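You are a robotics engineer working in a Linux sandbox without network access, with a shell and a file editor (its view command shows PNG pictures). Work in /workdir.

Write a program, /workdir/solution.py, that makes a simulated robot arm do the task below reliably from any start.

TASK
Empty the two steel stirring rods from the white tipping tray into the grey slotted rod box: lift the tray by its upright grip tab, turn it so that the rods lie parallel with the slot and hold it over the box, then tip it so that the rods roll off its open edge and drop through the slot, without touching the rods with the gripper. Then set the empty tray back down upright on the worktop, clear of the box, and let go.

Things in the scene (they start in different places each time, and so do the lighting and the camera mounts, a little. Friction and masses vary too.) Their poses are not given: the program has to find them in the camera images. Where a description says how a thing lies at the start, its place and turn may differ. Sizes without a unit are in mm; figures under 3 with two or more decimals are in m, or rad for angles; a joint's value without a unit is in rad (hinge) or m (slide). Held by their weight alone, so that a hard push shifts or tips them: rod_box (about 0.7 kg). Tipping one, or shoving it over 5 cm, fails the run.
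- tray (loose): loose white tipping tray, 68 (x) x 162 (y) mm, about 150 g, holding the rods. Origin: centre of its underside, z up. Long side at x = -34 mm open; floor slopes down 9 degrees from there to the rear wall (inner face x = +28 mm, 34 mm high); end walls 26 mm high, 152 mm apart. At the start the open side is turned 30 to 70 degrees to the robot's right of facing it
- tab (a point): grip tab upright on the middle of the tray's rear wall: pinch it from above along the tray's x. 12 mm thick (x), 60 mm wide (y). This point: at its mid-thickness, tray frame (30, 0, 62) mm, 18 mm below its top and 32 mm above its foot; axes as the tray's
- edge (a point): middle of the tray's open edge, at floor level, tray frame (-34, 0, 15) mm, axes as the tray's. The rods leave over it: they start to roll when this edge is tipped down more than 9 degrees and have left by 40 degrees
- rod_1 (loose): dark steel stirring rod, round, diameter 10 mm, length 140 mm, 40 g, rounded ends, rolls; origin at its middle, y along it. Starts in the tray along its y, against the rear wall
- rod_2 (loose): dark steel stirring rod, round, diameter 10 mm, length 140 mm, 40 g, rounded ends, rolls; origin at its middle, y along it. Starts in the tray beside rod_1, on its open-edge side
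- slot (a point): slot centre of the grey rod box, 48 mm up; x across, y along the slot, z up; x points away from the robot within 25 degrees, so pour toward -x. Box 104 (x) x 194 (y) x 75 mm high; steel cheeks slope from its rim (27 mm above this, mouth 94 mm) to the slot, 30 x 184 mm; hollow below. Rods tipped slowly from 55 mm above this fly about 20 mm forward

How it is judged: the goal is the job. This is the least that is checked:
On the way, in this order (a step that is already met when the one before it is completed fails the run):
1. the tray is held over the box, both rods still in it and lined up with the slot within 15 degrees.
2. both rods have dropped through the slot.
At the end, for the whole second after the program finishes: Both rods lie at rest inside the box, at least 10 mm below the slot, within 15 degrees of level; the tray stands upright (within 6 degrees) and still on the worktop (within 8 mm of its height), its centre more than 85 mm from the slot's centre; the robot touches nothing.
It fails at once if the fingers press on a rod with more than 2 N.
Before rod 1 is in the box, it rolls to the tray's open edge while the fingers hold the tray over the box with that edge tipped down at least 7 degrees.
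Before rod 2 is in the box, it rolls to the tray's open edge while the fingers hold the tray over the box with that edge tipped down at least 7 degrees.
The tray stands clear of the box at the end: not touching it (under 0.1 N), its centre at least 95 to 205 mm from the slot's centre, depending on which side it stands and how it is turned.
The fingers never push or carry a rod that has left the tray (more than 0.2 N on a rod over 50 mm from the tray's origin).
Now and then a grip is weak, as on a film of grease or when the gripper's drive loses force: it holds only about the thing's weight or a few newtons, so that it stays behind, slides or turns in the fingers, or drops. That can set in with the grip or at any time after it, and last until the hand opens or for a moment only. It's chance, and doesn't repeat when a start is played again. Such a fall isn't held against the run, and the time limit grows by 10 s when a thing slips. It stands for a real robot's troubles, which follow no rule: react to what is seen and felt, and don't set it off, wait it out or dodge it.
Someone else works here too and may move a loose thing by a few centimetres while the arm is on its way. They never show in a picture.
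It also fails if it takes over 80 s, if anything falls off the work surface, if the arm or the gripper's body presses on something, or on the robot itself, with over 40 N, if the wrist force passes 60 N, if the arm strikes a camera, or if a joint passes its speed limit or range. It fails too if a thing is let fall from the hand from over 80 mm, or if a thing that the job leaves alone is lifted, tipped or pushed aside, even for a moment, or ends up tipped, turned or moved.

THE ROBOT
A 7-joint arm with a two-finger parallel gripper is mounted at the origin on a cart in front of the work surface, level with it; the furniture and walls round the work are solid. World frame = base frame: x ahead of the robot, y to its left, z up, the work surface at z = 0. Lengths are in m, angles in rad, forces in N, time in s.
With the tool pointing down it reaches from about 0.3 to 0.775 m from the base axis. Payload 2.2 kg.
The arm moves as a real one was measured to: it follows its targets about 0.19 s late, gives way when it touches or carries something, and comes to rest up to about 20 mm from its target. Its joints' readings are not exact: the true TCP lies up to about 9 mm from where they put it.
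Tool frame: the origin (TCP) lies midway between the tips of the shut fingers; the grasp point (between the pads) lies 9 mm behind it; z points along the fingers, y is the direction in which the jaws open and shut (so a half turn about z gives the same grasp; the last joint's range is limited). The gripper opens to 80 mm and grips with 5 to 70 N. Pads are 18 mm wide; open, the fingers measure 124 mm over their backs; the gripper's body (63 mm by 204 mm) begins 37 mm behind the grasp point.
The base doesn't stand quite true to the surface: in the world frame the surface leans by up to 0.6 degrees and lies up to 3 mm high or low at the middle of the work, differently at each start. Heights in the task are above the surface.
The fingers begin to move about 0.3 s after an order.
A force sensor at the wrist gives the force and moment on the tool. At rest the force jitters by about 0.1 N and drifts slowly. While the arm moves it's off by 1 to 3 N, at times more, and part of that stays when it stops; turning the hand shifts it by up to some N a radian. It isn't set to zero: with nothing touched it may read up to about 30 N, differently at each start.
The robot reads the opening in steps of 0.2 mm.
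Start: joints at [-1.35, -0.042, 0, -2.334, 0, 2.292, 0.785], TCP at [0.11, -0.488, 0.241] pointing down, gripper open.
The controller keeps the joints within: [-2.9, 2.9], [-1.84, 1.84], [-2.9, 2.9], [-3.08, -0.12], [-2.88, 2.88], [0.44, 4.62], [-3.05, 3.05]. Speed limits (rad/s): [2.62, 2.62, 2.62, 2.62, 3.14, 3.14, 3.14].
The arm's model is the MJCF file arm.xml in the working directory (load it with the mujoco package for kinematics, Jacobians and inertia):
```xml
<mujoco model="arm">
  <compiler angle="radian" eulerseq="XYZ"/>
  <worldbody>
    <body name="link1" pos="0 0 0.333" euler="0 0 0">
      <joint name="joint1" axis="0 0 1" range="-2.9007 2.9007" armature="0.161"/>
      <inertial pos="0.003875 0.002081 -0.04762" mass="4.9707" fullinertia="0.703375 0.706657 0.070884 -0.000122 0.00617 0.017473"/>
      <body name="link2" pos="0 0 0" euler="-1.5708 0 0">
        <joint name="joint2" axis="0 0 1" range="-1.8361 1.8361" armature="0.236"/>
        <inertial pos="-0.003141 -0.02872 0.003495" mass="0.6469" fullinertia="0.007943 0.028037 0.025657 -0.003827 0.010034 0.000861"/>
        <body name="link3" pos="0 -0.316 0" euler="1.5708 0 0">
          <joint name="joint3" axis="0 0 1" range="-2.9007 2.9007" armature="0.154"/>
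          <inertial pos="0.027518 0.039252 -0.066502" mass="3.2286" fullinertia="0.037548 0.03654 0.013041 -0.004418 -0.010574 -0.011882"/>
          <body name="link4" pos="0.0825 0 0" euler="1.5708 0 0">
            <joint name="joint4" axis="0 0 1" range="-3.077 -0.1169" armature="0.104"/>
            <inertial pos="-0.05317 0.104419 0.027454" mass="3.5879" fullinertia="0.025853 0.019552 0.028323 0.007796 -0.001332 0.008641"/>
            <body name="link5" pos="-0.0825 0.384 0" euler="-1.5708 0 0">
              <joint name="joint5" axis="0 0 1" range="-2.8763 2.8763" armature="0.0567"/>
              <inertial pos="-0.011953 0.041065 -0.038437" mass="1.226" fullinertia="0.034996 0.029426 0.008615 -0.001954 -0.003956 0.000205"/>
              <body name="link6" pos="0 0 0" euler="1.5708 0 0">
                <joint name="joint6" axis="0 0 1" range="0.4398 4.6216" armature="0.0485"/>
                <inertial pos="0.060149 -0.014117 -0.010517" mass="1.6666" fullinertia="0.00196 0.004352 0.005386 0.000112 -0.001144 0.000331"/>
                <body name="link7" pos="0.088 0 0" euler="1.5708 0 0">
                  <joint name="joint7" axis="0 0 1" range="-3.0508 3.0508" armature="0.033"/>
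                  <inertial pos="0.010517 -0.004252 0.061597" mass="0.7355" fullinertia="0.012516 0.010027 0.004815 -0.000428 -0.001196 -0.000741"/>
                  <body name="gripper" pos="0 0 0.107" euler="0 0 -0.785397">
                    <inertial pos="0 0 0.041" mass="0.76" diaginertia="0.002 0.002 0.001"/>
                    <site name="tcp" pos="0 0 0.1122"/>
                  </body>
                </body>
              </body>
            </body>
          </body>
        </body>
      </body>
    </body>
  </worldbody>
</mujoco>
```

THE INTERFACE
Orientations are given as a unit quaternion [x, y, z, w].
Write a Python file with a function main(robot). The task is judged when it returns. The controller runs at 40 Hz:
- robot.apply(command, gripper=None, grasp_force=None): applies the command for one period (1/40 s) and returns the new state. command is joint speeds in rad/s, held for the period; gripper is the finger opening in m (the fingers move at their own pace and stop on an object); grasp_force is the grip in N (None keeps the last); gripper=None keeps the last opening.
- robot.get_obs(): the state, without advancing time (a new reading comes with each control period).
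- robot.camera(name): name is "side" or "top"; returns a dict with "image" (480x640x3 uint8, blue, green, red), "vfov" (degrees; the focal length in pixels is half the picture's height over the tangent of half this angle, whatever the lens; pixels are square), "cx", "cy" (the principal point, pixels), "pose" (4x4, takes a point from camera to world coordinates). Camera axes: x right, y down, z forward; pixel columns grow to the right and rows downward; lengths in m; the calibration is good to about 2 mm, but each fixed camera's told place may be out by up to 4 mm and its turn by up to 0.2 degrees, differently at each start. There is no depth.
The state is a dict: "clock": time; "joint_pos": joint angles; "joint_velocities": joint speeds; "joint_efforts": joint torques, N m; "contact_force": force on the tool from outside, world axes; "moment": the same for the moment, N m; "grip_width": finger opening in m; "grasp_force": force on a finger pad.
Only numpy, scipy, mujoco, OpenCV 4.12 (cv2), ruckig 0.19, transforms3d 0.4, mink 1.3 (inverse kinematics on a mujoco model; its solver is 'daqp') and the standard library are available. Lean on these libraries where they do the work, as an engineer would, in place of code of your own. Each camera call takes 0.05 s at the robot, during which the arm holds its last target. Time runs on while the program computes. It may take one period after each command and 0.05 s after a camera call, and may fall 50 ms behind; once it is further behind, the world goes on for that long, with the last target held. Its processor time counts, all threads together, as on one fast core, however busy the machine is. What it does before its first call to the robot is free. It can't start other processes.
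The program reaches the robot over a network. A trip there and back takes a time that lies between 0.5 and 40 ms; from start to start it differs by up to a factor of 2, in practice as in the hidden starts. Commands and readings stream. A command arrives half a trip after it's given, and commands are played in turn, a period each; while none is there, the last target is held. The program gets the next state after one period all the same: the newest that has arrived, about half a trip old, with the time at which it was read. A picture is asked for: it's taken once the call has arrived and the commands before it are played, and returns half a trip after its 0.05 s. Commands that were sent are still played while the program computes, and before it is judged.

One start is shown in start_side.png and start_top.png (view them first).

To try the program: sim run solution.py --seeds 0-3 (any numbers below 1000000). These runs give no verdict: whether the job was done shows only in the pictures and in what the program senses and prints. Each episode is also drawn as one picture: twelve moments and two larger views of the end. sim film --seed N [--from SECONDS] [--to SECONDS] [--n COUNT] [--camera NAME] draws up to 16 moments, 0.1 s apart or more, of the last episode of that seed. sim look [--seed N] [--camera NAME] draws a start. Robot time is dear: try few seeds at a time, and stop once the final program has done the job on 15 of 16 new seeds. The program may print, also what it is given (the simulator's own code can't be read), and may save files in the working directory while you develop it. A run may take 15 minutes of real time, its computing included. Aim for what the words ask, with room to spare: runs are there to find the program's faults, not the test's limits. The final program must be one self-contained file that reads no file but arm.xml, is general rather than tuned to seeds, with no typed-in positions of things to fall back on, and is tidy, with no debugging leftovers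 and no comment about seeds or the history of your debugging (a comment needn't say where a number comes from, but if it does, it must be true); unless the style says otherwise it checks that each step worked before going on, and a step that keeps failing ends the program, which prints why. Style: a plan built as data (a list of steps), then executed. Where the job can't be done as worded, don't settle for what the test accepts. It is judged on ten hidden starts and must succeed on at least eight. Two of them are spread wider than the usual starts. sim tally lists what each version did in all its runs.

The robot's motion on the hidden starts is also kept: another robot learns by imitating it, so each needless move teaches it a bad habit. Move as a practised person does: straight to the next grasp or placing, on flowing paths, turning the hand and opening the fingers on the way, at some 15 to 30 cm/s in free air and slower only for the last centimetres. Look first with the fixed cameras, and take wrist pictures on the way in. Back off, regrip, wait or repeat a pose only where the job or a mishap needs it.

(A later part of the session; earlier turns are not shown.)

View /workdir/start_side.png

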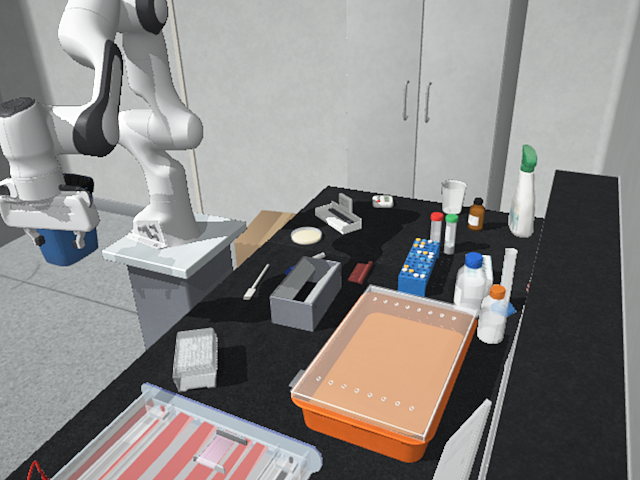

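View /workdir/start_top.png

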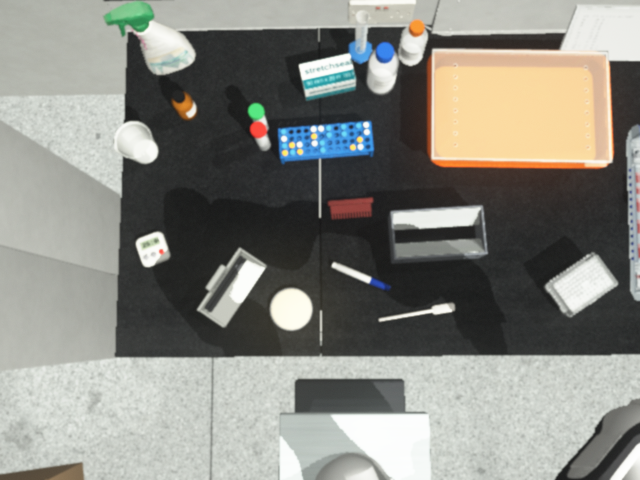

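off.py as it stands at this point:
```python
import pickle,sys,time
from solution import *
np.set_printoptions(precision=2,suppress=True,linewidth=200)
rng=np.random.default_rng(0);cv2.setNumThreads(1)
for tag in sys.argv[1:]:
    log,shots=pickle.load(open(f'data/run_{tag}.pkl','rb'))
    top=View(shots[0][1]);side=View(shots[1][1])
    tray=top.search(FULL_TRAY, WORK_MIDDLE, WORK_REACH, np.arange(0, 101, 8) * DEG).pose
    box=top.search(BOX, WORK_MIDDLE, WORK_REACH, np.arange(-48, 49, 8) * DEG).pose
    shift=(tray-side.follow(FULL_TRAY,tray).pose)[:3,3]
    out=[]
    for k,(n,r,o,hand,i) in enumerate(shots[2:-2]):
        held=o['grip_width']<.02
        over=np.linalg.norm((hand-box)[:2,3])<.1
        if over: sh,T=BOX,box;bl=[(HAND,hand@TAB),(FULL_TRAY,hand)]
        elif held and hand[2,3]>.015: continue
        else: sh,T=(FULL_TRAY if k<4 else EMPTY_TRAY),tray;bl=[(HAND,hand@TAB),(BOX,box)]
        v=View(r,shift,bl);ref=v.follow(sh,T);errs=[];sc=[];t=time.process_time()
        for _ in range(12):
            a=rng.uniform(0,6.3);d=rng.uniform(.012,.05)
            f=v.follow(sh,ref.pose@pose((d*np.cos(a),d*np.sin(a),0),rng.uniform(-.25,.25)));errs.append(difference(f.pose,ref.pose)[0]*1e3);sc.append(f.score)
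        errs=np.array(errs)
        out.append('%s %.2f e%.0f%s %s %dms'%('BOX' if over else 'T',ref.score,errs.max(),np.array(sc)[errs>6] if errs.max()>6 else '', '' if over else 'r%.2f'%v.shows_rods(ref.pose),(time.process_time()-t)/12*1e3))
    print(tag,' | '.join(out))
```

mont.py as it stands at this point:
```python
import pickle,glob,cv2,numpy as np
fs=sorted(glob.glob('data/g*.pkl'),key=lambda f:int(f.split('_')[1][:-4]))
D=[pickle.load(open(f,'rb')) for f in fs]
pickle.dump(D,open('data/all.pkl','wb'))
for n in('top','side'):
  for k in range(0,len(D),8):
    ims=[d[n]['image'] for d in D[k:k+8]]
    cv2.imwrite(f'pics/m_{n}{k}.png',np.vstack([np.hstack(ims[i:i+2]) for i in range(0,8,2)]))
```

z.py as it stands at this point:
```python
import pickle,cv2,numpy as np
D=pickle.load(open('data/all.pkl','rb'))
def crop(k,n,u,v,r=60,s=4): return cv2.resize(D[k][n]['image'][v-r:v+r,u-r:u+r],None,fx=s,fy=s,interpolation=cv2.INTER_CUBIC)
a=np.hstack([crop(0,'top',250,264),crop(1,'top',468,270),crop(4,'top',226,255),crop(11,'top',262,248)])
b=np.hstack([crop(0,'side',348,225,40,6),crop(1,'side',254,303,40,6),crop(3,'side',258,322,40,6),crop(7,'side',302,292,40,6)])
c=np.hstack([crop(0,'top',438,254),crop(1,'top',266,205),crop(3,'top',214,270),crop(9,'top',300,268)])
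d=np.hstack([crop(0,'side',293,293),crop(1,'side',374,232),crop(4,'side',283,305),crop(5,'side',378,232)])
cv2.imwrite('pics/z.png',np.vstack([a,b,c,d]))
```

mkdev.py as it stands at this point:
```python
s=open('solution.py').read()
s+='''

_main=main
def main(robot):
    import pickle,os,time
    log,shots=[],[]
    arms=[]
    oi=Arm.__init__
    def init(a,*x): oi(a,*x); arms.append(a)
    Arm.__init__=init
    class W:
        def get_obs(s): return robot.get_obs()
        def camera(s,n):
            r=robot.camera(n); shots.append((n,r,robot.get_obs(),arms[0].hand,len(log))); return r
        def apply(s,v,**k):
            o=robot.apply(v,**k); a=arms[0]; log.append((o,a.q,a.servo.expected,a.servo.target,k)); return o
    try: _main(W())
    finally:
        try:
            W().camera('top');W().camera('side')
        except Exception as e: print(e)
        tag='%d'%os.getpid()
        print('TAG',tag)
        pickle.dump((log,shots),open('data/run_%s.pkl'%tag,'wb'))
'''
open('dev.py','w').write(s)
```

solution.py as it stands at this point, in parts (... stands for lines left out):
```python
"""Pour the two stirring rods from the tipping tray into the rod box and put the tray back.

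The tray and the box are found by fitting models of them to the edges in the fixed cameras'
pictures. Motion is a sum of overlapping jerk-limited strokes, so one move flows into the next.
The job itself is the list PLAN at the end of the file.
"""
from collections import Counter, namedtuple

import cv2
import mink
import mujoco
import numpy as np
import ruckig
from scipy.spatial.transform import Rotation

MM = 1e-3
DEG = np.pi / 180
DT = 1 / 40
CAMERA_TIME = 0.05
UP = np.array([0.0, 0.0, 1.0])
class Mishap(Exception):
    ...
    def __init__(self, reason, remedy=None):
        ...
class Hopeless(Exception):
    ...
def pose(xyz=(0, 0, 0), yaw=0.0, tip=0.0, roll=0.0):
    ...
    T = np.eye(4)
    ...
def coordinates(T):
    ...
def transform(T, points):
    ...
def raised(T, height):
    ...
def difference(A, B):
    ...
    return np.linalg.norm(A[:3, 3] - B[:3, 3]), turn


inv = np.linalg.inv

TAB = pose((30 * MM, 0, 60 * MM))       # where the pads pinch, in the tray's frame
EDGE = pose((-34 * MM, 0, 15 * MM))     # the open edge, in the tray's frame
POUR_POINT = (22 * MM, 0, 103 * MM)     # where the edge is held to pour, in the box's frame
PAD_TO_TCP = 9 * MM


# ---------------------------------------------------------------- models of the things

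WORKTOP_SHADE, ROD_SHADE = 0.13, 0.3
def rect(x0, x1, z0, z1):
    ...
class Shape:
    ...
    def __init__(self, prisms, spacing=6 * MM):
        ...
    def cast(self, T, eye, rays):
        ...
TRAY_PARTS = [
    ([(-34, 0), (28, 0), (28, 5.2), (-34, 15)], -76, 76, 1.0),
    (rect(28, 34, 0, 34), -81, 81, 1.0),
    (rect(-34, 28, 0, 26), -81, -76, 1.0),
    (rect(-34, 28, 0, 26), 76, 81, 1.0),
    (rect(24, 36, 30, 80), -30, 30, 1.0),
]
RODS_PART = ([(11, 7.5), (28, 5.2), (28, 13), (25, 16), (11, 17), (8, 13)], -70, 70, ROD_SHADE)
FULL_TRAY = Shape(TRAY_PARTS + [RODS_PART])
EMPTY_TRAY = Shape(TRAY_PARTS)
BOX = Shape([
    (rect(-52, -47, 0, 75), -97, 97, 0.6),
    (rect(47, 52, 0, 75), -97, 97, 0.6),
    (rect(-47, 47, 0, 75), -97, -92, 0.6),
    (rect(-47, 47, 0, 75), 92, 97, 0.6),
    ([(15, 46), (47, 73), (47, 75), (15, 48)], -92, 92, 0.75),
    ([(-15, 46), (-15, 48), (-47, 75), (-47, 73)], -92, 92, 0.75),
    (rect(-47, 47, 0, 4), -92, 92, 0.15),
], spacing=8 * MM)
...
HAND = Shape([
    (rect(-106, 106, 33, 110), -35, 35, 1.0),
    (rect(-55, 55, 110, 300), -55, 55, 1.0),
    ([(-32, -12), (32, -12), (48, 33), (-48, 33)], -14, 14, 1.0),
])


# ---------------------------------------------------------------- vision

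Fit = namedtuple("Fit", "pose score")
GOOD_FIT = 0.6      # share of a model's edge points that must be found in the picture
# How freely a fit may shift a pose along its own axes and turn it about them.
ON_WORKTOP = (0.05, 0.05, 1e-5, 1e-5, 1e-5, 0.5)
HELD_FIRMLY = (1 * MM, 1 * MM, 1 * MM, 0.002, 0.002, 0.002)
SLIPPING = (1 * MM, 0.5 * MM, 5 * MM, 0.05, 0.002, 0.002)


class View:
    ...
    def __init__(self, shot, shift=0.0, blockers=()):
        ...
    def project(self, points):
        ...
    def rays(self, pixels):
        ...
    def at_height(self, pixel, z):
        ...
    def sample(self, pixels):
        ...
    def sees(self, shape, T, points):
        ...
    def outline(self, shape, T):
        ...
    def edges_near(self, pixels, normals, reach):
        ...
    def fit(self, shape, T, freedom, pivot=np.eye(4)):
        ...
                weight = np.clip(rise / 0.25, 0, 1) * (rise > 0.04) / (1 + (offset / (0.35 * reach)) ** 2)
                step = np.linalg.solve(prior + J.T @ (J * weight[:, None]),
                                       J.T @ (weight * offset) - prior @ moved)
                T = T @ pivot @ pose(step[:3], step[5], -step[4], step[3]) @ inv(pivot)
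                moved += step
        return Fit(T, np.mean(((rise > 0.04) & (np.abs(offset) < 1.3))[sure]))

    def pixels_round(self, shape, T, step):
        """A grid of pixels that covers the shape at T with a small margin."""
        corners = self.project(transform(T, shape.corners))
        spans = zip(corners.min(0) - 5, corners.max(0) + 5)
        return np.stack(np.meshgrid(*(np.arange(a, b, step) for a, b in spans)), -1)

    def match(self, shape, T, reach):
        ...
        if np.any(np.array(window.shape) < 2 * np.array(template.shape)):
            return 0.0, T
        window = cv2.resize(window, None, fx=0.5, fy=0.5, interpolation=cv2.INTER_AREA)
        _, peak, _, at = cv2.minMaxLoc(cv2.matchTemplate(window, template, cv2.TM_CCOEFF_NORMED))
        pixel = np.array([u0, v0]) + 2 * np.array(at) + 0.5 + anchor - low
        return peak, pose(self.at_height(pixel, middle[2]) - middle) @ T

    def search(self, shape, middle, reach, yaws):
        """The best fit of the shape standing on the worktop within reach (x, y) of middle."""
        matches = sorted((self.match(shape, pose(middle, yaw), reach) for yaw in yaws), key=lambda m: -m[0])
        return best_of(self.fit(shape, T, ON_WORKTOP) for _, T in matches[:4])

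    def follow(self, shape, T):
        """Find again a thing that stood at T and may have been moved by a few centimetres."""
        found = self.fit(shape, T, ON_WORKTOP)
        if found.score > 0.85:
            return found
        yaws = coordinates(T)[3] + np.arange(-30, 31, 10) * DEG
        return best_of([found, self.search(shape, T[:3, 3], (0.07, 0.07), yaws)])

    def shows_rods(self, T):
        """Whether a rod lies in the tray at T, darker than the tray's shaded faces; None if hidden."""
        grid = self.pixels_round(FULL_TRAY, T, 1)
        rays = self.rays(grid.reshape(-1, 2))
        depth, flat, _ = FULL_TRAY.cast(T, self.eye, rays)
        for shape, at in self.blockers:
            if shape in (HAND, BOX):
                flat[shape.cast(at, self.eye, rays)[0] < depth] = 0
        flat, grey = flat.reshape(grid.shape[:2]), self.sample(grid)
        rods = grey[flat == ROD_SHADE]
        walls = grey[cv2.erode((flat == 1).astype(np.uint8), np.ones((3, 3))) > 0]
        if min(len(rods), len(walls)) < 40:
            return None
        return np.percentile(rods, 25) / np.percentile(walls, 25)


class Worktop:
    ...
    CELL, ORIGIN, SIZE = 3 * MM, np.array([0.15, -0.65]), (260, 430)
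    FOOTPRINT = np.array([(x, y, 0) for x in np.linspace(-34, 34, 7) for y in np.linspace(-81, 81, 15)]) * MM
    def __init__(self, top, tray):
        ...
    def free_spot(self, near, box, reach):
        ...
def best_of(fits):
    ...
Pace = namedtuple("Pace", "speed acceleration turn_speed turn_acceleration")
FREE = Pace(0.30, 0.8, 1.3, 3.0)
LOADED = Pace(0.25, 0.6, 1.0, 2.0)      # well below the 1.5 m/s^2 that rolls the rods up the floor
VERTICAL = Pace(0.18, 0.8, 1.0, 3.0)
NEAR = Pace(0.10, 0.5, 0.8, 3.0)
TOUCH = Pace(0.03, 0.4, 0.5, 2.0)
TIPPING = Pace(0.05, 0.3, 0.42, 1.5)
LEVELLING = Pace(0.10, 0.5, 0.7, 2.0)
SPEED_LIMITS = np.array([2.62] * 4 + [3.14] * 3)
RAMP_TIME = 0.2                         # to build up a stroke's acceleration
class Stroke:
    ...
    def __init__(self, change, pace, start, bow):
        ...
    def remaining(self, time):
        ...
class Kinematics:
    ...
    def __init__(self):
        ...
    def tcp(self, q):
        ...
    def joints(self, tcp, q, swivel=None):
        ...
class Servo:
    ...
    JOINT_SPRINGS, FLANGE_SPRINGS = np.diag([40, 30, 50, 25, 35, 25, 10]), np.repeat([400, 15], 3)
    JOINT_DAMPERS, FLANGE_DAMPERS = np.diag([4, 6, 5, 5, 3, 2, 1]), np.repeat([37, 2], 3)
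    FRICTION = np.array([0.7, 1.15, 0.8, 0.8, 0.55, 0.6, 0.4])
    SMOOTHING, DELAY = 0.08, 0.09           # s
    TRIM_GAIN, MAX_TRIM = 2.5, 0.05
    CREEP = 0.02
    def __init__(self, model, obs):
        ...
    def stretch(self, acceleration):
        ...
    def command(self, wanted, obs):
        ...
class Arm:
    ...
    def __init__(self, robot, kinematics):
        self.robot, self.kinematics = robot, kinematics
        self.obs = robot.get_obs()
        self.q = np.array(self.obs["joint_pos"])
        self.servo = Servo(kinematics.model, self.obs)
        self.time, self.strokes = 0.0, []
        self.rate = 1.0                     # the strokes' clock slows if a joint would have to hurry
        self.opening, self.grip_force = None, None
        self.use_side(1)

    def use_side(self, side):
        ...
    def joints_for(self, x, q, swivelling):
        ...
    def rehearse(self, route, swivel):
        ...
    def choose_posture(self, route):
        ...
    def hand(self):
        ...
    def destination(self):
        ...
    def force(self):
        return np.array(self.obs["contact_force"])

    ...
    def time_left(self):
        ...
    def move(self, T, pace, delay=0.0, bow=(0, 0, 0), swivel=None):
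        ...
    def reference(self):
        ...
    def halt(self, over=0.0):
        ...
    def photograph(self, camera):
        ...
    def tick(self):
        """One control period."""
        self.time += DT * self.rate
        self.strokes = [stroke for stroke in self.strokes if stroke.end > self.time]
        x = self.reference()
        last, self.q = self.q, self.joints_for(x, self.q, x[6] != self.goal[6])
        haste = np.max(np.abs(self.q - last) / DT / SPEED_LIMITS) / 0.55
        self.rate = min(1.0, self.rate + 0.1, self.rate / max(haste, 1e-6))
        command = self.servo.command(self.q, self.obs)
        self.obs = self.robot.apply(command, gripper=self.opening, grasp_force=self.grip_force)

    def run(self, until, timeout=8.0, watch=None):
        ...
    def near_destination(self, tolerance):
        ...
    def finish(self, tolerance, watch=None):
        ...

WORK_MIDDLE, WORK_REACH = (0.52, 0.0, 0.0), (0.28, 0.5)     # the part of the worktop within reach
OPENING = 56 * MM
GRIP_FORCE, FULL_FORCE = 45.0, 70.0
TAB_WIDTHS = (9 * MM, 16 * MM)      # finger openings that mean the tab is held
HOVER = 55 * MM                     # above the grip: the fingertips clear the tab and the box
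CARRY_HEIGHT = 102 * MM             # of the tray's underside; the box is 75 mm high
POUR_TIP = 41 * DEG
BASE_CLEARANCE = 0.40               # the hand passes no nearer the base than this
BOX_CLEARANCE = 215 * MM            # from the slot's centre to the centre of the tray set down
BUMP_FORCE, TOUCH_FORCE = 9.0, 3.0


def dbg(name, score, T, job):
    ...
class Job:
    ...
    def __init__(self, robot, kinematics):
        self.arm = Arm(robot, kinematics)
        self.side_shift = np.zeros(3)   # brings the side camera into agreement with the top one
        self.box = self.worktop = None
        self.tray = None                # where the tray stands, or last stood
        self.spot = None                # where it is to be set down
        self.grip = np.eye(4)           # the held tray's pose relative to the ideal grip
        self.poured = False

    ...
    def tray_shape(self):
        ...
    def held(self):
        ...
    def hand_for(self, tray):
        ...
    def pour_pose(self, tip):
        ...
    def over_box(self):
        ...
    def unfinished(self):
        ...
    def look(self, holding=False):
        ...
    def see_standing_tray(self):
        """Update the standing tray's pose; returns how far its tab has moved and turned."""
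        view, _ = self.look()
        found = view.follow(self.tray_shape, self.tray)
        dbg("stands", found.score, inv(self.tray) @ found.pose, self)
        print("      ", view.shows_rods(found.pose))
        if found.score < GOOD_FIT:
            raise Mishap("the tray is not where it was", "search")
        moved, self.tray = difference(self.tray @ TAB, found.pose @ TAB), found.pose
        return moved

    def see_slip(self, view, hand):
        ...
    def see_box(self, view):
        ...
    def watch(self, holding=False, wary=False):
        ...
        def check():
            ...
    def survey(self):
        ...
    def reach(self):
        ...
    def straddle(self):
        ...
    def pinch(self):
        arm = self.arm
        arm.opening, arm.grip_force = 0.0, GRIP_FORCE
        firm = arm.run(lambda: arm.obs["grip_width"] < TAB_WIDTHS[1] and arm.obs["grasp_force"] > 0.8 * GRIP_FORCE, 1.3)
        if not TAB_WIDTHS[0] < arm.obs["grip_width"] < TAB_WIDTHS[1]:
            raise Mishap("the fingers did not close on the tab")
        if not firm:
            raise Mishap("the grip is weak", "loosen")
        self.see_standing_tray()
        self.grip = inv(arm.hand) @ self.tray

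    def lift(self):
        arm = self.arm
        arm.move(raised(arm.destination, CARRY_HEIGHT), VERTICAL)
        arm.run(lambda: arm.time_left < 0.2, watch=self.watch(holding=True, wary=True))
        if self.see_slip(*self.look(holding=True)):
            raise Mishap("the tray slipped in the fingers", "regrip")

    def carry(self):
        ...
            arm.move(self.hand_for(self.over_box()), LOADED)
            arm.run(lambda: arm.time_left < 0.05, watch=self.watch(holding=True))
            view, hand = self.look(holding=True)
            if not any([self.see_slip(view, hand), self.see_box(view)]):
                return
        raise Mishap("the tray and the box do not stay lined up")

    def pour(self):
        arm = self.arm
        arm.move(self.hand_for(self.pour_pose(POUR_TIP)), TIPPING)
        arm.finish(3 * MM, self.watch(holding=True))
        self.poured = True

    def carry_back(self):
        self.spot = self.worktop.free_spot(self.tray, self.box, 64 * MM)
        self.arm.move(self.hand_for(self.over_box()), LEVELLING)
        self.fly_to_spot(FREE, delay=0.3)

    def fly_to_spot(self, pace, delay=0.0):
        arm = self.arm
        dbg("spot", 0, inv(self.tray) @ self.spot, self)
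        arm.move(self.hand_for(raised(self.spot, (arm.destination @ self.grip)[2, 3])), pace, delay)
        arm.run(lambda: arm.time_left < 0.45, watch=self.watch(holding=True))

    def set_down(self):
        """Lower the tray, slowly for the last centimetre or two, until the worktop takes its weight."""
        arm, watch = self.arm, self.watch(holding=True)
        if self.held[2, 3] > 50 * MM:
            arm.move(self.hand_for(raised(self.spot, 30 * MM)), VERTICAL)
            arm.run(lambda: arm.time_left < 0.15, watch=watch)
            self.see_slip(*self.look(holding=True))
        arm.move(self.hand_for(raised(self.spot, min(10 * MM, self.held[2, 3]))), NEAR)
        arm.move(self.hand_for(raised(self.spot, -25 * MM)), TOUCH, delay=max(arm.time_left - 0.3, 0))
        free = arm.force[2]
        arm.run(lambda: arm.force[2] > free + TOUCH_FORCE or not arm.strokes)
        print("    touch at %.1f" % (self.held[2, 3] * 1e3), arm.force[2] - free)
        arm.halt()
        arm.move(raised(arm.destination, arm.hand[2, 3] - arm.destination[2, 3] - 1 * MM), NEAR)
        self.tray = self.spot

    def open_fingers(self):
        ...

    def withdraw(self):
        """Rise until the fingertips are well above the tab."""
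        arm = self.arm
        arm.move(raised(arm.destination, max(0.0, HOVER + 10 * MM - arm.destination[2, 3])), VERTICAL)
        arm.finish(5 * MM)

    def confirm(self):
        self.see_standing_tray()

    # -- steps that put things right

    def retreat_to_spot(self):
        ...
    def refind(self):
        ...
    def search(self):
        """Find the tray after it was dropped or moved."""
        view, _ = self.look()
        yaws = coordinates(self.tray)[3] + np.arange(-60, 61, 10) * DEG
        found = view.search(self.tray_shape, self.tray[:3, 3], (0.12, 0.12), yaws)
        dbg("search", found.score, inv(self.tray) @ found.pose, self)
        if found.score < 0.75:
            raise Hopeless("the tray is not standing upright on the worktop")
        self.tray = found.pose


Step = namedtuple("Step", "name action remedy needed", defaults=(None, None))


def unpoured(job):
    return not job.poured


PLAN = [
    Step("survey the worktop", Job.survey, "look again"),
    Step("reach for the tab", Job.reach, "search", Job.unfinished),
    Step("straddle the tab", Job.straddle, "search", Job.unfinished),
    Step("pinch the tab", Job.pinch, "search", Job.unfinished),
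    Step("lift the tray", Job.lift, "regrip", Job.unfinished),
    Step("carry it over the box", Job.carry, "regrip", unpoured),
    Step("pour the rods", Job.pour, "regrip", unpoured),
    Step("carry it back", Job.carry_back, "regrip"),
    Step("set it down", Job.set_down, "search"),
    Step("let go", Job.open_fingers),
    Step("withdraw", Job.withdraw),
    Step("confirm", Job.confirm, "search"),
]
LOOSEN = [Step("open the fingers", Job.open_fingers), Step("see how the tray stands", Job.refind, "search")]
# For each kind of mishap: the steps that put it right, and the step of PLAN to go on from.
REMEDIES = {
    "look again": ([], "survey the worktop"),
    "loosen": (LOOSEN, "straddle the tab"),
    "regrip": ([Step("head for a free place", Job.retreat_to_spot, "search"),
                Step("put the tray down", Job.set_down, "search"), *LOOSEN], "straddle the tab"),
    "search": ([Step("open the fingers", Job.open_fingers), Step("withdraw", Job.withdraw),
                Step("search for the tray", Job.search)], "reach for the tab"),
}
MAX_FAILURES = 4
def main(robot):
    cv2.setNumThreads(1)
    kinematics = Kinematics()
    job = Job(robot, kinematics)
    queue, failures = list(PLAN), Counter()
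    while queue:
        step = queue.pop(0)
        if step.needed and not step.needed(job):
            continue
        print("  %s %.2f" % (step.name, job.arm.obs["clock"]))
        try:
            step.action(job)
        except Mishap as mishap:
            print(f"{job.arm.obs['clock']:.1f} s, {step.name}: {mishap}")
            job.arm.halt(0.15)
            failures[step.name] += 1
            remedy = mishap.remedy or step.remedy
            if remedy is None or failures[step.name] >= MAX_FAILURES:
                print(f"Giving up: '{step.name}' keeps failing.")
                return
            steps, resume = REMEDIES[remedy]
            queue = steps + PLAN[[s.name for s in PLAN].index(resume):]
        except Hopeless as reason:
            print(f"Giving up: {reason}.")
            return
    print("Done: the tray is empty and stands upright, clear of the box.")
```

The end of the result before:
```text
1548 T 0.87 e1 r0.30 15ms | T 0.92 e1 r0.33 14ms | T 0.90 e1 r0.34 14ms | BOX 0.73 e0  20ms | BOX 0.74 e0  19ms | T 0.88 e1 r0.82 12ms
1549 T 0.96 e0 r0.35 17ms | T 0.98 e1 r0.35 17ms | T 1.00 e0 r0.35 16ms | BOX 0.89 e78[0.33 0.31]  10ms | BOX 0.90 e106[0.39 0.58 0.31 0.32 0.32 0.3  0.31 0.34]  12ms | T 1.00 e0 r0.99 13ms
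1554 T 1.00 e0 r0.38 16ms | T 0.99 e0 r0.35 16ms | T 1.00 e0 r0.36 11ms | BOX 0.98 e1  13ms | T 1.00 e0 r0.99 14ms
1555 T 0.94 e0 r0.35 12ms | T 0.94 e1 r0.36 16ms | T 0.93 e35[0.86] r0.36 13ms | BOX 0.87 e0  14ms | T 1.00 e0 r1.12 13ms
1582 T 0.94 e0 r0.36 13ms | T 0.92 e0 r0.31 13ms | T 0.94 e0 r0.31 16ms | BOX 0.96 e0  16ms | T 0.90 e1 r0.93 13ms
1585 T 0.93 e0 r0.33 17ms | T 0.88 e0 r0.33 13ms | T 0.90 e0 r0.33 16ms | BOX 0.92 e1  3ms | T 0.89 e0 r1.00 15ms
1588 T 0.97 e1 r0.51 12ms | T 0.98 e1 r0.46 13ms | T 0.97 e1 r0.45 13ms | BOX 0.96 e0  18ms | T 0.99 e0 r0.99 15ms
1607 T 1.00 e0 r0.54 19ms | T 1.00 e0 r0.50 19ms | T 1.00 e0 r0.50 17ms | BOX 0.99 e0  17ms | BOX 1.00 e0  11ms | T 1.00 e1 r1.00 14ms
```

```bash
cd /workdir; python - <<'E'
s=open('/workdir/solution.py').read()
def rep(a,b):
    global s
    assert s.count(a)==1,(a,s.count(a)); s=s.replace(a,b)
a=s.index("    def pixels_round");b=s.index("    def search(self, shape")
s=s[:a]+'''    @cached_property
    def slopes(self):
        """Which way the half-size picture gets brighter; all clear edges count about the same."""
        small = cv2.GaussianBlur(cv2.resize(self.grey, None, fx=0.5, fy=0.5, interpolation=cv2.INTER_AREA), (0, 0), 0.6)
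        slopes = np.dstack(np.gradient(small)[::-1])
        return slopes / (np.linalg.norm(slopes, axis=2, keepdims=True) + 0.03)

    def match(self, shape, T, reach):
        """Slide the outline of the shape at T over the picture, within reach (x, y) of T.

        Returns the best agreement and the pose, at the same height, that gives it.
        """
        points, normals, sure = self.outline(shape, T)
        if sure.sum() < 20:
            return 0.0, T
        pixels = np.round((self.project(transform(T, points[sure])) - 0.5) / 2).astype(int)
        low = pixels.min(0)
        template = np.zeros((*(pixels.max(0) - low + 1)[::-1], 2), np.float32)
        np.add.at(template, tuple((pixels - low).T[::-1]), normals[sure])
        middle = transform(T, shape.corners.mean(0))
        area = self.project(middle + np.array([(a, b, 0) for a in (-1, 1) for b in (-1, 1)]) * (*reach, 0))
        shifts = (area - self.project(middle)) / 2
        u0, v0 = np.maximum(low + shifts.min(0), 0).astype(int)
        u1, v1 = np.maximum(pixels.max(0) + shifts.max(0) + 2, 0).astype(int)
        window = self.slopes[v0:v1, u0:u1]
        if np.any(np.less(window.shape, template.shape)):
            return 0.0, T
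        _, peak, _, at = cv2.minMaxLoc(cv2.matchTemplate(window, template, cv2.TM_CCORR))
        pixel = self.project(middle) + 2 * (np.add(at, (u0, v0)) - low)
        return peak / sure.sum(), pose(self.at_height(pixel, middle[2]) - middle) @ T

'''+s[b:]
rep("from collections import Counter, namedtuple\n","from collections import Counter, namedtuple\nfrom functools import cached_property\n")
rep("        grid = self.pixels_round(FULL_TRAY, T, 1)\n","""        corners = self.project(transform(T, FULL_TRAY.corners))
        grid = np.stack(np.meshgrid(*map(np.arange, corners.min(0), corners.max(0))), -1)
""")
rep('''        found = self.fit(shape, T, ON_WORKTOP)
        if found.score > 0.85:
            return found
        yaws = coordinates(T)[3] + np.arange(-30, 31, 10) * DEG
        return best_of([found, self.search(shape, T[:3, 3], (0.07, 0.07), yaws)])
''','''        yaws = coordinates(T)[3] + np.arange(-24, 25, 8) * DEG
        return best_of([self.fit(shape, T, ON_WORKTOP), self.search(shape, T[:3, 3], (0.07, 0.07), yaws)])
''')
open('/workdir/solution.py','w').write(s)
E
OMP_NUM_THREADS=1 python off.py 1548 1549 1554 1555 1582 1585 1588 1607 1297 1298 1301 1302 2>&1 | tail -15
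cat > off2.py <<'E'
import pickle,time
from solution import *
cv2.setNumThreads(1);ims=[]
for k,d in enumerate(pickle.load(open('data/all.pkl','rb'))):
    top=View(d['top']);o=[];t=time.process_time()
    for sh,y in((FULL_TRAY,np.arange(0, 101, 8)),(BOX,np.arange(-48, 49, 8))):
        f=top.search(sh, WORK_MIDDLE, WORK_REACH, y* DEG)
        # best rival elsewhere
        g=View(d['top']);c=np.round(top.project(transform(f.pose,sh.corners))).astype(np.int32);cv2.fillConvexPoly(g.grey,cv2.convexHull(c),.13);cv2.polylines(g.grey,[cv2.convexHull(c)],True,.13,5)
        o.append('%s %.2f rival %.2f'%(np.round(coordinates(f.pose)[[0,1,3]]*(1e3,1e3,57.3)),f.score,g.search(sh, WORK_MIDDLE, WORK_REACH, y* DEG).score))
        if sh is FULL_TRAY: ims.append(np.clip(Worktop(top,f.pose).room*8000,0,255).astype(np.uint8)[::-1,::-1])
    print(k,o,'%d ms'%((time.process_time()-t)*500))
cv2.imwrite('pics/z.png',np.vstack([np.hstack(ims[i:i+4]) for i in range(0,16,4)]))
E
OMP_NUM_THREADS=1 python off2.py
```

View /workdir/pics/z.png

```text
1548 T 0.88 e0 r0.30 22ms | T 0.94 e0 r0.33 21ms | T 0.96 e0 r0.34 21ms | BOX 0.73 e0  25ms | BOX 0.74 e0  25ms | T 0.91 e1 r0.82 21ms
1549 T 0.98 e0 r0.35 25ms | T 0.98 e0 r0.35 24ms | T 1.00 e0 r0.35 26ms | BOX 0.90 e2  29ms | BOX 0.90 e0  30ms | T 1.00 e0 r0.99 28ms
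1554 T 1.00 e0 r0.38 28ms | T 0.99 e0 r0.35 26ms | T 1.00 e0 r0.36 27ms | BOX 0.98 e0  30ms | T 1.00 e0 r0.99 25ms
1555 T 0.94 e0 r0.35 29ms | T 0.94 e0 r0.36 29ms | T 0.93 e0 r0.36 28ms | BOX 0.87 e0  30ms | T 1.00 e0 r1.12 28ms
1582 T 0.94 e0 r0.36 30ms | T 0.92 e0 r0.31 28ms | T 0.94 e0 r0.31 29ms | BOX 0.97 e0  31ms | T 0.90 e1 r0.93 27ms
1585 T 0.94 e0 r0.33 28ms | T 0.88 e0 r0.33 27ms | T 0.92 e0 r0.33 28ms | BOX 0.93 e0  28ms | T 0.89 e0 r1.00 26ms
1588 T 0.97 e0 r0.51 28ms | T 0.99 e0 r0.45 25ms | T 0.97 e1 r0.45 28ms | BOX 0.96 e0  29ms | T 1.00 e0 r0.98 23ms
1607 T 1.00 e0 r0.54 33ms | T 1.00 e0 r0.50 28ms | T 1.00 e0 r0.50 28ms | BOX 0.99 e0  27ms | BOX 1.00 e0  28ms | T 1.00 e0 r1.00 26ms
1297 T 0.92 e1 r0.50 30ms | T 0.88 e0 r0.50 29ms | T 0.86 e1 r0.57 27ms | BOX 0.99 e0  29ms
1298 T 1.00 e0 r0.43 29ms | T 1.00 e0 r0.36 27ms | T 1.00 e0 r0.36 27ms | BOX 0.97 e0  29ms
1301 T 0.99 e1 r0.35 28ms | T 0.97 e0 r0.35 26ms | T 0.98 e0 r0.35 27ms
1302 T 0.88 e1 r0.30 28ms | T 0.94 e0 r0.33 26ms | T 0.95 e0 r0.34 26ms | BOX 0.73 e1  32ms
0 ['[472. 223.  73.] 0.98 rival 0.58', '[ 492. -180.  -22.] 0.99 rival 0.36'] 174 ms
1 ['[ 418. -266.   52.] 0.95 rival 0.55', '[567. 165.  21.] 0.98 rival 0.31'] 196 ms
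2 ['[427. 271.  39.] 0.99 rival 0.66', '[ 602. -138.  -19.] 1.00 rival 0.35'] 168 ms
3 ['[ 483. -311.   36.] 0.93 rival 0.52', '[438. 287.   4.] 0.77 rival 0.31'] 178 ms
4 ['[503. 254.  21.] 0.97 rival 0.61', '[ 506. -233.  -19.] 0.88 rival 0.35'] 205 ms
5 ['[519. -75.  36.] 0.94 rival 0.60', '[589. 210. -10.] 0.69 rival 0.27'] 171 ms
6 ['[555.  95.  40.] 0.95 rival 0.56', '[ 471. -136.   -6.] 0.80 rival 0.36'] 176 ms
7 ['[ 505. -154.   43.] 0.95 rival 0.47', '[482. 189. -12.] 0.88 rival 0.34'] 188 ms
8 ['[546. 199.  47.] 0.94 rival 0.52', '[ 557. -234.   13.] 0.77 rival 0.36'] 174 ms
9 ['[ 485. -154.   77.] 0.91 rival 0.51', '[448. 118.  13.] 0.80 rival 0.39'] 178 ms
10 ['[559.  89.  40.] 0.98 rival 0.42', '[ 512. -136.  -16.] 0.99 rival 0.31'] 176 ms
11 ['[508. 188.  20.] 0.97 rival 0.64', '[ 567. -213.  -22.] 0.99 rival 0.40'] 203 ms
12 ['[516. -74.  34.] 0.92 rival 0.61', '[445. 296. -15.] 0.98 rival 0.26'] 171 ms
13 ['[ 504. -173.   35.] 0.98 rival 0.33', '[408. 251. -11.] 0.97 rival 0.34'] 175 ms
14 ['[ 436. -180.   42.] 0.98 rival 0.26', '[603. 320.  17.] 0.94 rival 0.26'] 189 ms
15 ['[606. 303.  48.] 0.87 rival 0.54', '[ 469. -238.  -21.] 0.80 rival 0.29'] 179 ms
```

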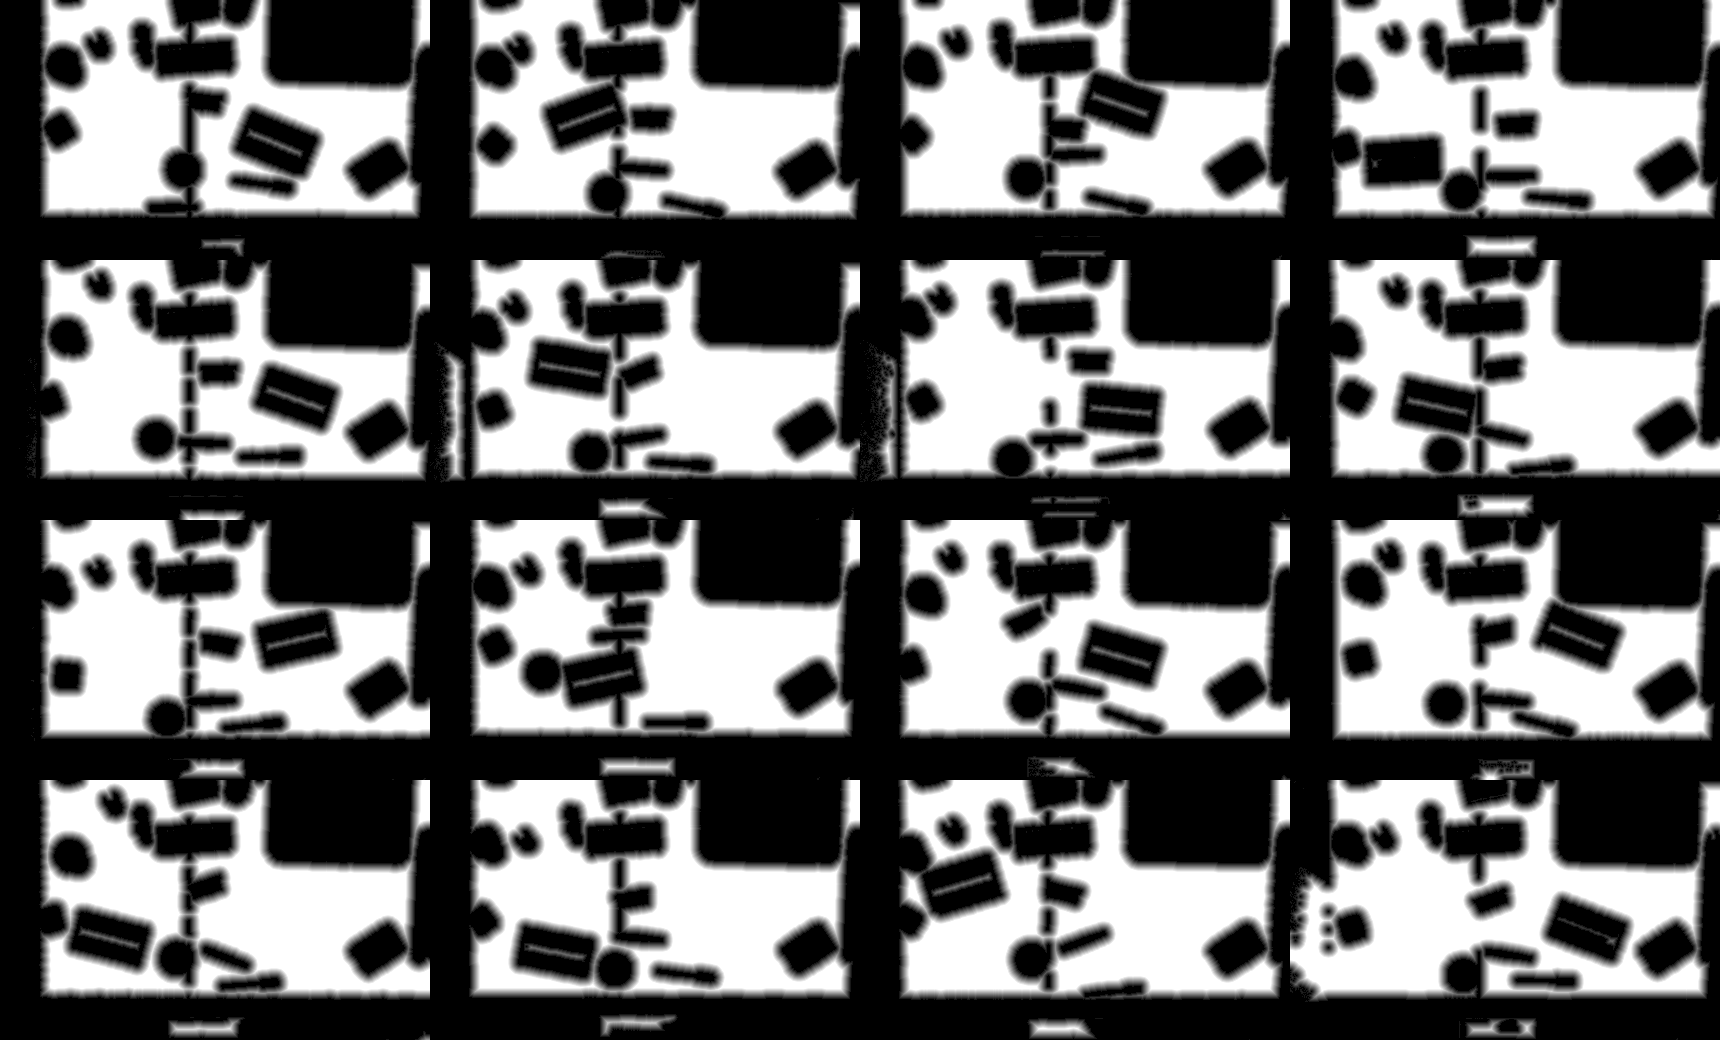

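```bash
cd /workdir; python - <<'E'
s=open('/workdir/solution.py').read()
def rep(a,b):
    global s
    assert s.count(a)==1,(a,s.count(a)); s=s.replace(a,b)
rep("return np.percentile(rods, 25) / np.percentile(walls, 25)","return bool(np.percentile(rods, 25) < 0.68 * np.percentile(walls, 25))")
rep("POUR_POINT = (22 * MM,","POUR_POINT = (18 * MM,")
rep("GOOD_FIT = 0.6      # share","GOOD_FIT = 0.55     # share")
rep('''        return np.array(self.obs["contact_force"])
''','''        """The wrist force, without the single-reading spikes of an impact."""
        return np.median(self.forces, 0)
''')
rep('''        self.servo = Servo(''','''        self.forces = deque([self.obs["contact_force"]], maxlen=3)
        self.servo = Servo(''')
rep("grasp_force=self.grip_force)\n","grasp_force=self.grip_force)\n        self.forces.append(self.obs[\"contact_force\"])\n")
rep("Counter, namedtuple","Counter, deque, namedtuple")
rep('''        self.spot = None ''','''        self.home = None                # where it was first picked up
        self.spot = None ''')
rep('''        self.grip = inv(arm.hand) @ self.tray
''','''        self.grip = inv(arm.hand) @ self.tray
        self.home = self.tray if self.home is None else self.home
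''')
rep("arm.move(raised(arm.destination, CARRY_HEIGHT), VERTICAL)","arm.move(self.hand_for(raised(self.tray, CARRY_HEIGHT)), VERTICAL)")
a=s.index("    def pour(self)");b=s.index("    def set_down")
s=s[:a]+'''    def pour(self):
        arm, watch = self.arm, self.watch(holding=True)
        arm.move(self.hand_for(self.pour_pose(POUR_TIP)), TIPPING)
        self.poured = arm.run(lambda: coordinates(self.held)[4] > ROLLING_TIP, watch=watch)
        arm.finish(3 * MM, watch)
        if coordinates(self.held)[4] < POUR_TIP - 5 * DEG:
            raise Mishap("the tray did not tip far enough")

    def carry_back(self):
        """Level the tray and take it over a free place, as near as may be to where it stood."""
        arm = self.arm
        x, y, _, yaw, _, _ = coordinates(arm.destination @ self.grip @ EDGE)
        level = pose((x, y, CARRY_HEIGHT + EDGE[2, 3]), yaw) @ inv(EDGE)
        if not self.poured and np.linalg.norm((level - self.tray)[:2, 3]) < 15 * MM:
            self.spot = self.tray
            return
        self.spot = self.worktop.free_spot(self.home, self.box, 64 * MM)
        dbg("spot", 0, inv(self.home) @ self.spot, self)
        arm.move(self.hand_for(level), LEVELLING)
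        arm.move(self.hand_for(raised(self.spot, CARRY_HEIGHT)), FREE if self.poured else LOADED, delay=0.3)
        arm.run(lambda: arm.time_left < 0.45, watch=self.watch(holding=True))

'''+s[b:]
rep("POUR_TIP = 41 * DEG","ROLLING_TIP, POUR_TIP = 15 * DEG, 41 * DEG")
a=s.index("    def confirm(self)");b=s.index("Step = namedtuple")
s=s[:a]+'''    def inspect(self):
        """Check that the tray stands upright, and see whether it holds rods."""
        self.see_standing_tray()
        self.count_rods()

    def count_rods(self):
        rods = self.view.shows_rods(self.tray)
        if rods is False and not self.poured:
            raise Hopeless("the rods have been spilled, and the gripper may not touch them")
        if rods:
            self.poured = False

    def confirm(self):
        self.inspect()
        if not self.poured:
            raise Mishap("a rod is still in the tray")
        if self.unfinished():
            raise Mishap("the tray stands too near the box")

    def search(self):
        """Find the tray after it was dropped or moved."""
        self.view, _ = self.look()
        yaws = coordinates(self.tray)[3] + np.arange(-64, 65, 8) * DEG
        found = best_of(self.view.search(shape, self.tray[:3, 3], (0.12, 0.12), yaws) for shape in (FULL_TRAY, EMPTY_TRAY))
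        dbg("search", found.score, inv(self.tray) @ found.pose, self)
        if found.score < 0.75:
            raise Hopeless("the tray is not standing upright on the worktop")
        self.tray = found.pose
        self.count_rods()


'''+s[b:]
rep('''        view, _ = self.look()
        found = view.follow(self.tray_shape, self.tray)''','''        self.view, _ = self.look()
        found = self.view.follow(self.tray_shape, self.tray)''')
rep('''        print("      ", view.shows_rods(found.pose))\n''','')
rep("Job.refind","Job.inspect");rep("Job.retreat_to_spot","Job.carry_back")
open('/workdir/solution.py','w').write(s)
E
cat > mkinj.py <<'E'
import sys
# usage: mkinj.py out step delay mode
out,step,delay,mode=sys.argv[1:5]
s=open('dev.py').read()
s=s.replace('''        print("  %s %.2f" % (step.name''','''        STEP.setdefault(step.name, job.arm.obs["clock"])
        print("  %s %.2f" % (step.name''') if 'print("  %s %.2f" % (step.name' in s else s.replace("        try:\n            step.action(job)","        STEP.setdefault(step.name, job.arm.obs['clock'])\n        try:\n            step.action(job)")
s=s.replace("_main=main","_main=main\nSTEP={}")
s=s.replace("            o=robot.apply(v,**k);",f'''            t=robot.get_obs()['clock']-STEP.get({step!r},1e9)-{delay}
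            if {mode!r}=='drop' and 0<t<0.4: k['gripper']=0.016
            if {mode!r}=='blip' and 0<t<0.05: k['gripper']=0.0135
            o=robot.apply(v,**k)
            if {mode!r}=='weak' and 0<t<0.5: o=dict(o,grasp_force=8.0)
            pass;''')
open(out,'w').write(s)
E
python mkdev.py
python mkinj.py i1.py "lift the tray" -0.0 drop; python mkinj.py i2.py "carry it over the box" 0.8 drop; python mkinj.py i3.py "carry it back" 1.2 drop; python mkinj.py i4.py "pour the rods" 1.6 drop
for i in 1 2 3 4; do sim run i$i.py --seeds 1$i; done
```

```text
seed 11: ran (11.68 s, 0.33 s of it while the program computed)
  peaks (forces smoothed over 0.04 s; joint_speed as a share of its limit): {'wrist_N': 13.25, 'joint_speed': 0.29}
  printed:
      survey the worktop 0.00
        survey 0.91 [ 567.1 -212.6   -0.   -21.6   -0.    -0. ] t=0.12
        survey 1.00 [508.1 187.9   0.   20.1   0.   -0. ] t=0.12
         [-6.1  0.2 -5.4  1.2] 0.9651162790697675 0.9872611464968153
      reach for the tab 0.12
        stands 0.99 [-0.5  0.  -0.   0.6 -0.  -0. ] t=3.50
      straddle the tab 3.50
        stands 0.98 [-0.1  0.9 -0.   0.1  0.   0. ] t=4.54
      pinch the tab 4.54
        stands 0.99 [-6.8 -0.2 -0.  -0.6 -0.  -0. ] t=5.43
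      lift the tray 5.43
        WEAK 5.8083
    5.8 s, lift the tray: the grip has gone weak
      head for a free place 5.96
      put the tray down 5.96
        touch at 23.9 4.692477336405276
      open the fingers 6.58
      see how the tray stands 7.26
        stands 0.75 [ 6.7 10.2  0.   0.9 -0.   0. ] t=7.33
      straddle the tab 7.33
        stands 0.75 [-9.1 71.4  0.   8.5  0.   0. ] t=8.69
    8.7 s, straddle the tab: the tray was moved
      open the fingers 8.69
      withdraw 8.69
      search for the tray 10.12
        search 0.55 [  7.9 -68.2   0.   -0.3  -0.   -0. ] t=10.18
    Giving up: the tray is not standing upright on the worktop.
    TAG 1807
seed 11 drawn, picture: /workdir/pics/film_31_11.png
1 run
seed 12: ran (10.65 s, 0.29 s of it while the program computed)
  peaks (forces smoothed over 0.04 s; joint_speed as a share of its limit): {'wrist_N': 4.11, 'joint_speed': 0.31}
  printed:
      survey the worktop 0.00
        survey 0.93 [445.2 295.9  -0.  -14.9   0.    0. ] t=0.12
        survey 0.93 [516.4 -74.3   0.   33.7  -0.   -0. ] t=0.12
         [ 4.1  4.5  5.4 -0.3] 0.918918918918919 0.9826589595375722
      reach for the tab 0.12
        stands 0.94 [ 0.8  2.  -0.   0.6  0.  -0. ] t=3.51
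      straddle the tab 3.51
        stands 0.92 [ 0.2  0.5 -0.  -0.2  0.  -0. ] t=4.55
      pinch the tab 4.55
        stands 0.94 [ 4.7  1.1 -0.  -1.4  0.  -0. ] t=5.44
      lift the tray 5.44
        firm 0.78 [ 0.4  0.2  0.3 -0.   0.   0. ] t=6.31
        loose 0.84 [ 0.8  0.1 -4.7 -0.1  0.  -5.8] t=6.31
      carry it over the box 6.31
        WEAK 7.4833
    8.0 s, carry it over the box: the tray slipped out of the fingers
      open the fingers 8.11
      withdraw 8.78
      search for the tray 9.08
        search 0.98 [  9.  -87.   -0.   14.7  -0.    0. ] t=9.15
    Giving up: the rods have been spilled, and the gripper may not touch them.
    TAG 1826
seed 12 drawn, picture: /workdir/pics/film_32_12.png
1 run
seed 13: ran (15.8 s, 0.32 s of it while the program computed)
  peaks (forces smoothed over 0.04 s; joint_speed as a share of its limit): {'wrist_N': 3.54, 'joint_speed': 0.58}; upsets: ['rod_box was moved 32 mm at 7.7 s']
  printed:
      survey the worktop 0.00
        survey 0.93 [408.  251.4  -0.  -11.   -0.    0. ] t=0.12
        survey 0.99 [ 504.2 -173.2    0.    34.6    0.    -0. ] t=0.12
         [ 8.5 -9.   6.2 -4.6] 0.9797297297297297 0.9664804469273743
      reach for the tab 0.12
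        stands 0.99 [-0.5 -2.9  0.   0.2 -0.   0. ] t=3.56
      straddle the tab 3.56
        stands 1.00 [ 0.1 -0.5  0.  -0.2  0.   0. ] t=4.60
      pinch the tab 4.60
        stands 0.99 [ 4.4  0.3  0.  -1.1  0.   0. ] t=5.48
      lift the tray 5.48
        firm 0.96 [ 1.1 -0.   0.3  0.   0.   0. ] t=6.35
      carry it over the box 6.35
        firm 0.84 [-1.9 -0.   2.3  0.  -0.  -0. ] t=8.79
        box 0.44 [ -19.8 -115.    -0.    -7.2    0.    -0. ] t=8.79
      pour the rods 8.79
      carry it back 11.02
        spot 0.00 [-0. -0. -0.  0.  0. -0.] t=11.02
        WEAK 12.5667
    13.1 s, carry it back: the tray slipped out of the fingers
      open the fingers 13.24
      withdraw 13.92
      search for the tray 14.22
        search 0.46 [ 68.9  36.2  -0.  -28.1  -0.   -0. ] t=14.28
    Giving up: the tray is not standing upright on the worktop.
    TAG 1846
seed 13 drawn, picture: /workdir/pics/film_33_13.png
1 run
seed 14: ran (14.25 s, 0.32 s of it while the program computed)
  peaks (forces smoothed over 0.04 s; joint_speed as a share of its limit): {'wrist_N': 3.89, 'joint_speed': 0.37}
  printed:
      survey the worktop 0.00
        survey 0.80 [603.  320.2  -0.   16.8   0.    0. ] t=0.12
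        survey 0.99 [ 435.8 -180.4    0.    41.8    0.    -0. ] t=0.12
         [-1.4 12.4  0.1  9.5] 0.9779005524861878 0.9419354838709677
      reach for the tab 0.12
        stands 0.99 [ 0.5  1.8 -0.  -0.2  0.  -0. ] t=3.64
      straddle the tab 3.64
        stands 0.98 [ 0.1  0.5 -0.  -0.1  0.  -0. ] t=4.68
      pinch the tab 4.68
        stands 0.98 [ 5.9  0.9 -0.  -2.2  0.  -0. ] t=5.54
      lift the tray 5.54
        firm 0.98 [ 1.1 -0.5 -0.8  0.   0.  -0. ] t=6.41
      carry it over the box 6.41
        firm 0.88 [-7.6  0.5  0.6 -0.  -0.1 -0. ] t=9.30
        box 0.81 [ 1.  -1.5 -0.  -0.6 -0.  -0. ] t=9.30
      pour the rods 9.30
        WEAK 11.25
    11.8 s, pour the rods: the tray slipped out of the fingers
      open the fingers 11.75
      withdraw 12.40
      search for the tray 12.70
        search 0.64 [  17.9 -146.8   -0.   -11.5   -0.    -0. ] t=12.76
    Giving up: the tray is not standing upright on the worktop.
    TAG 1865
seed 14 drawn, picture: /workdir/pics/film_34_14.png
1 run
```

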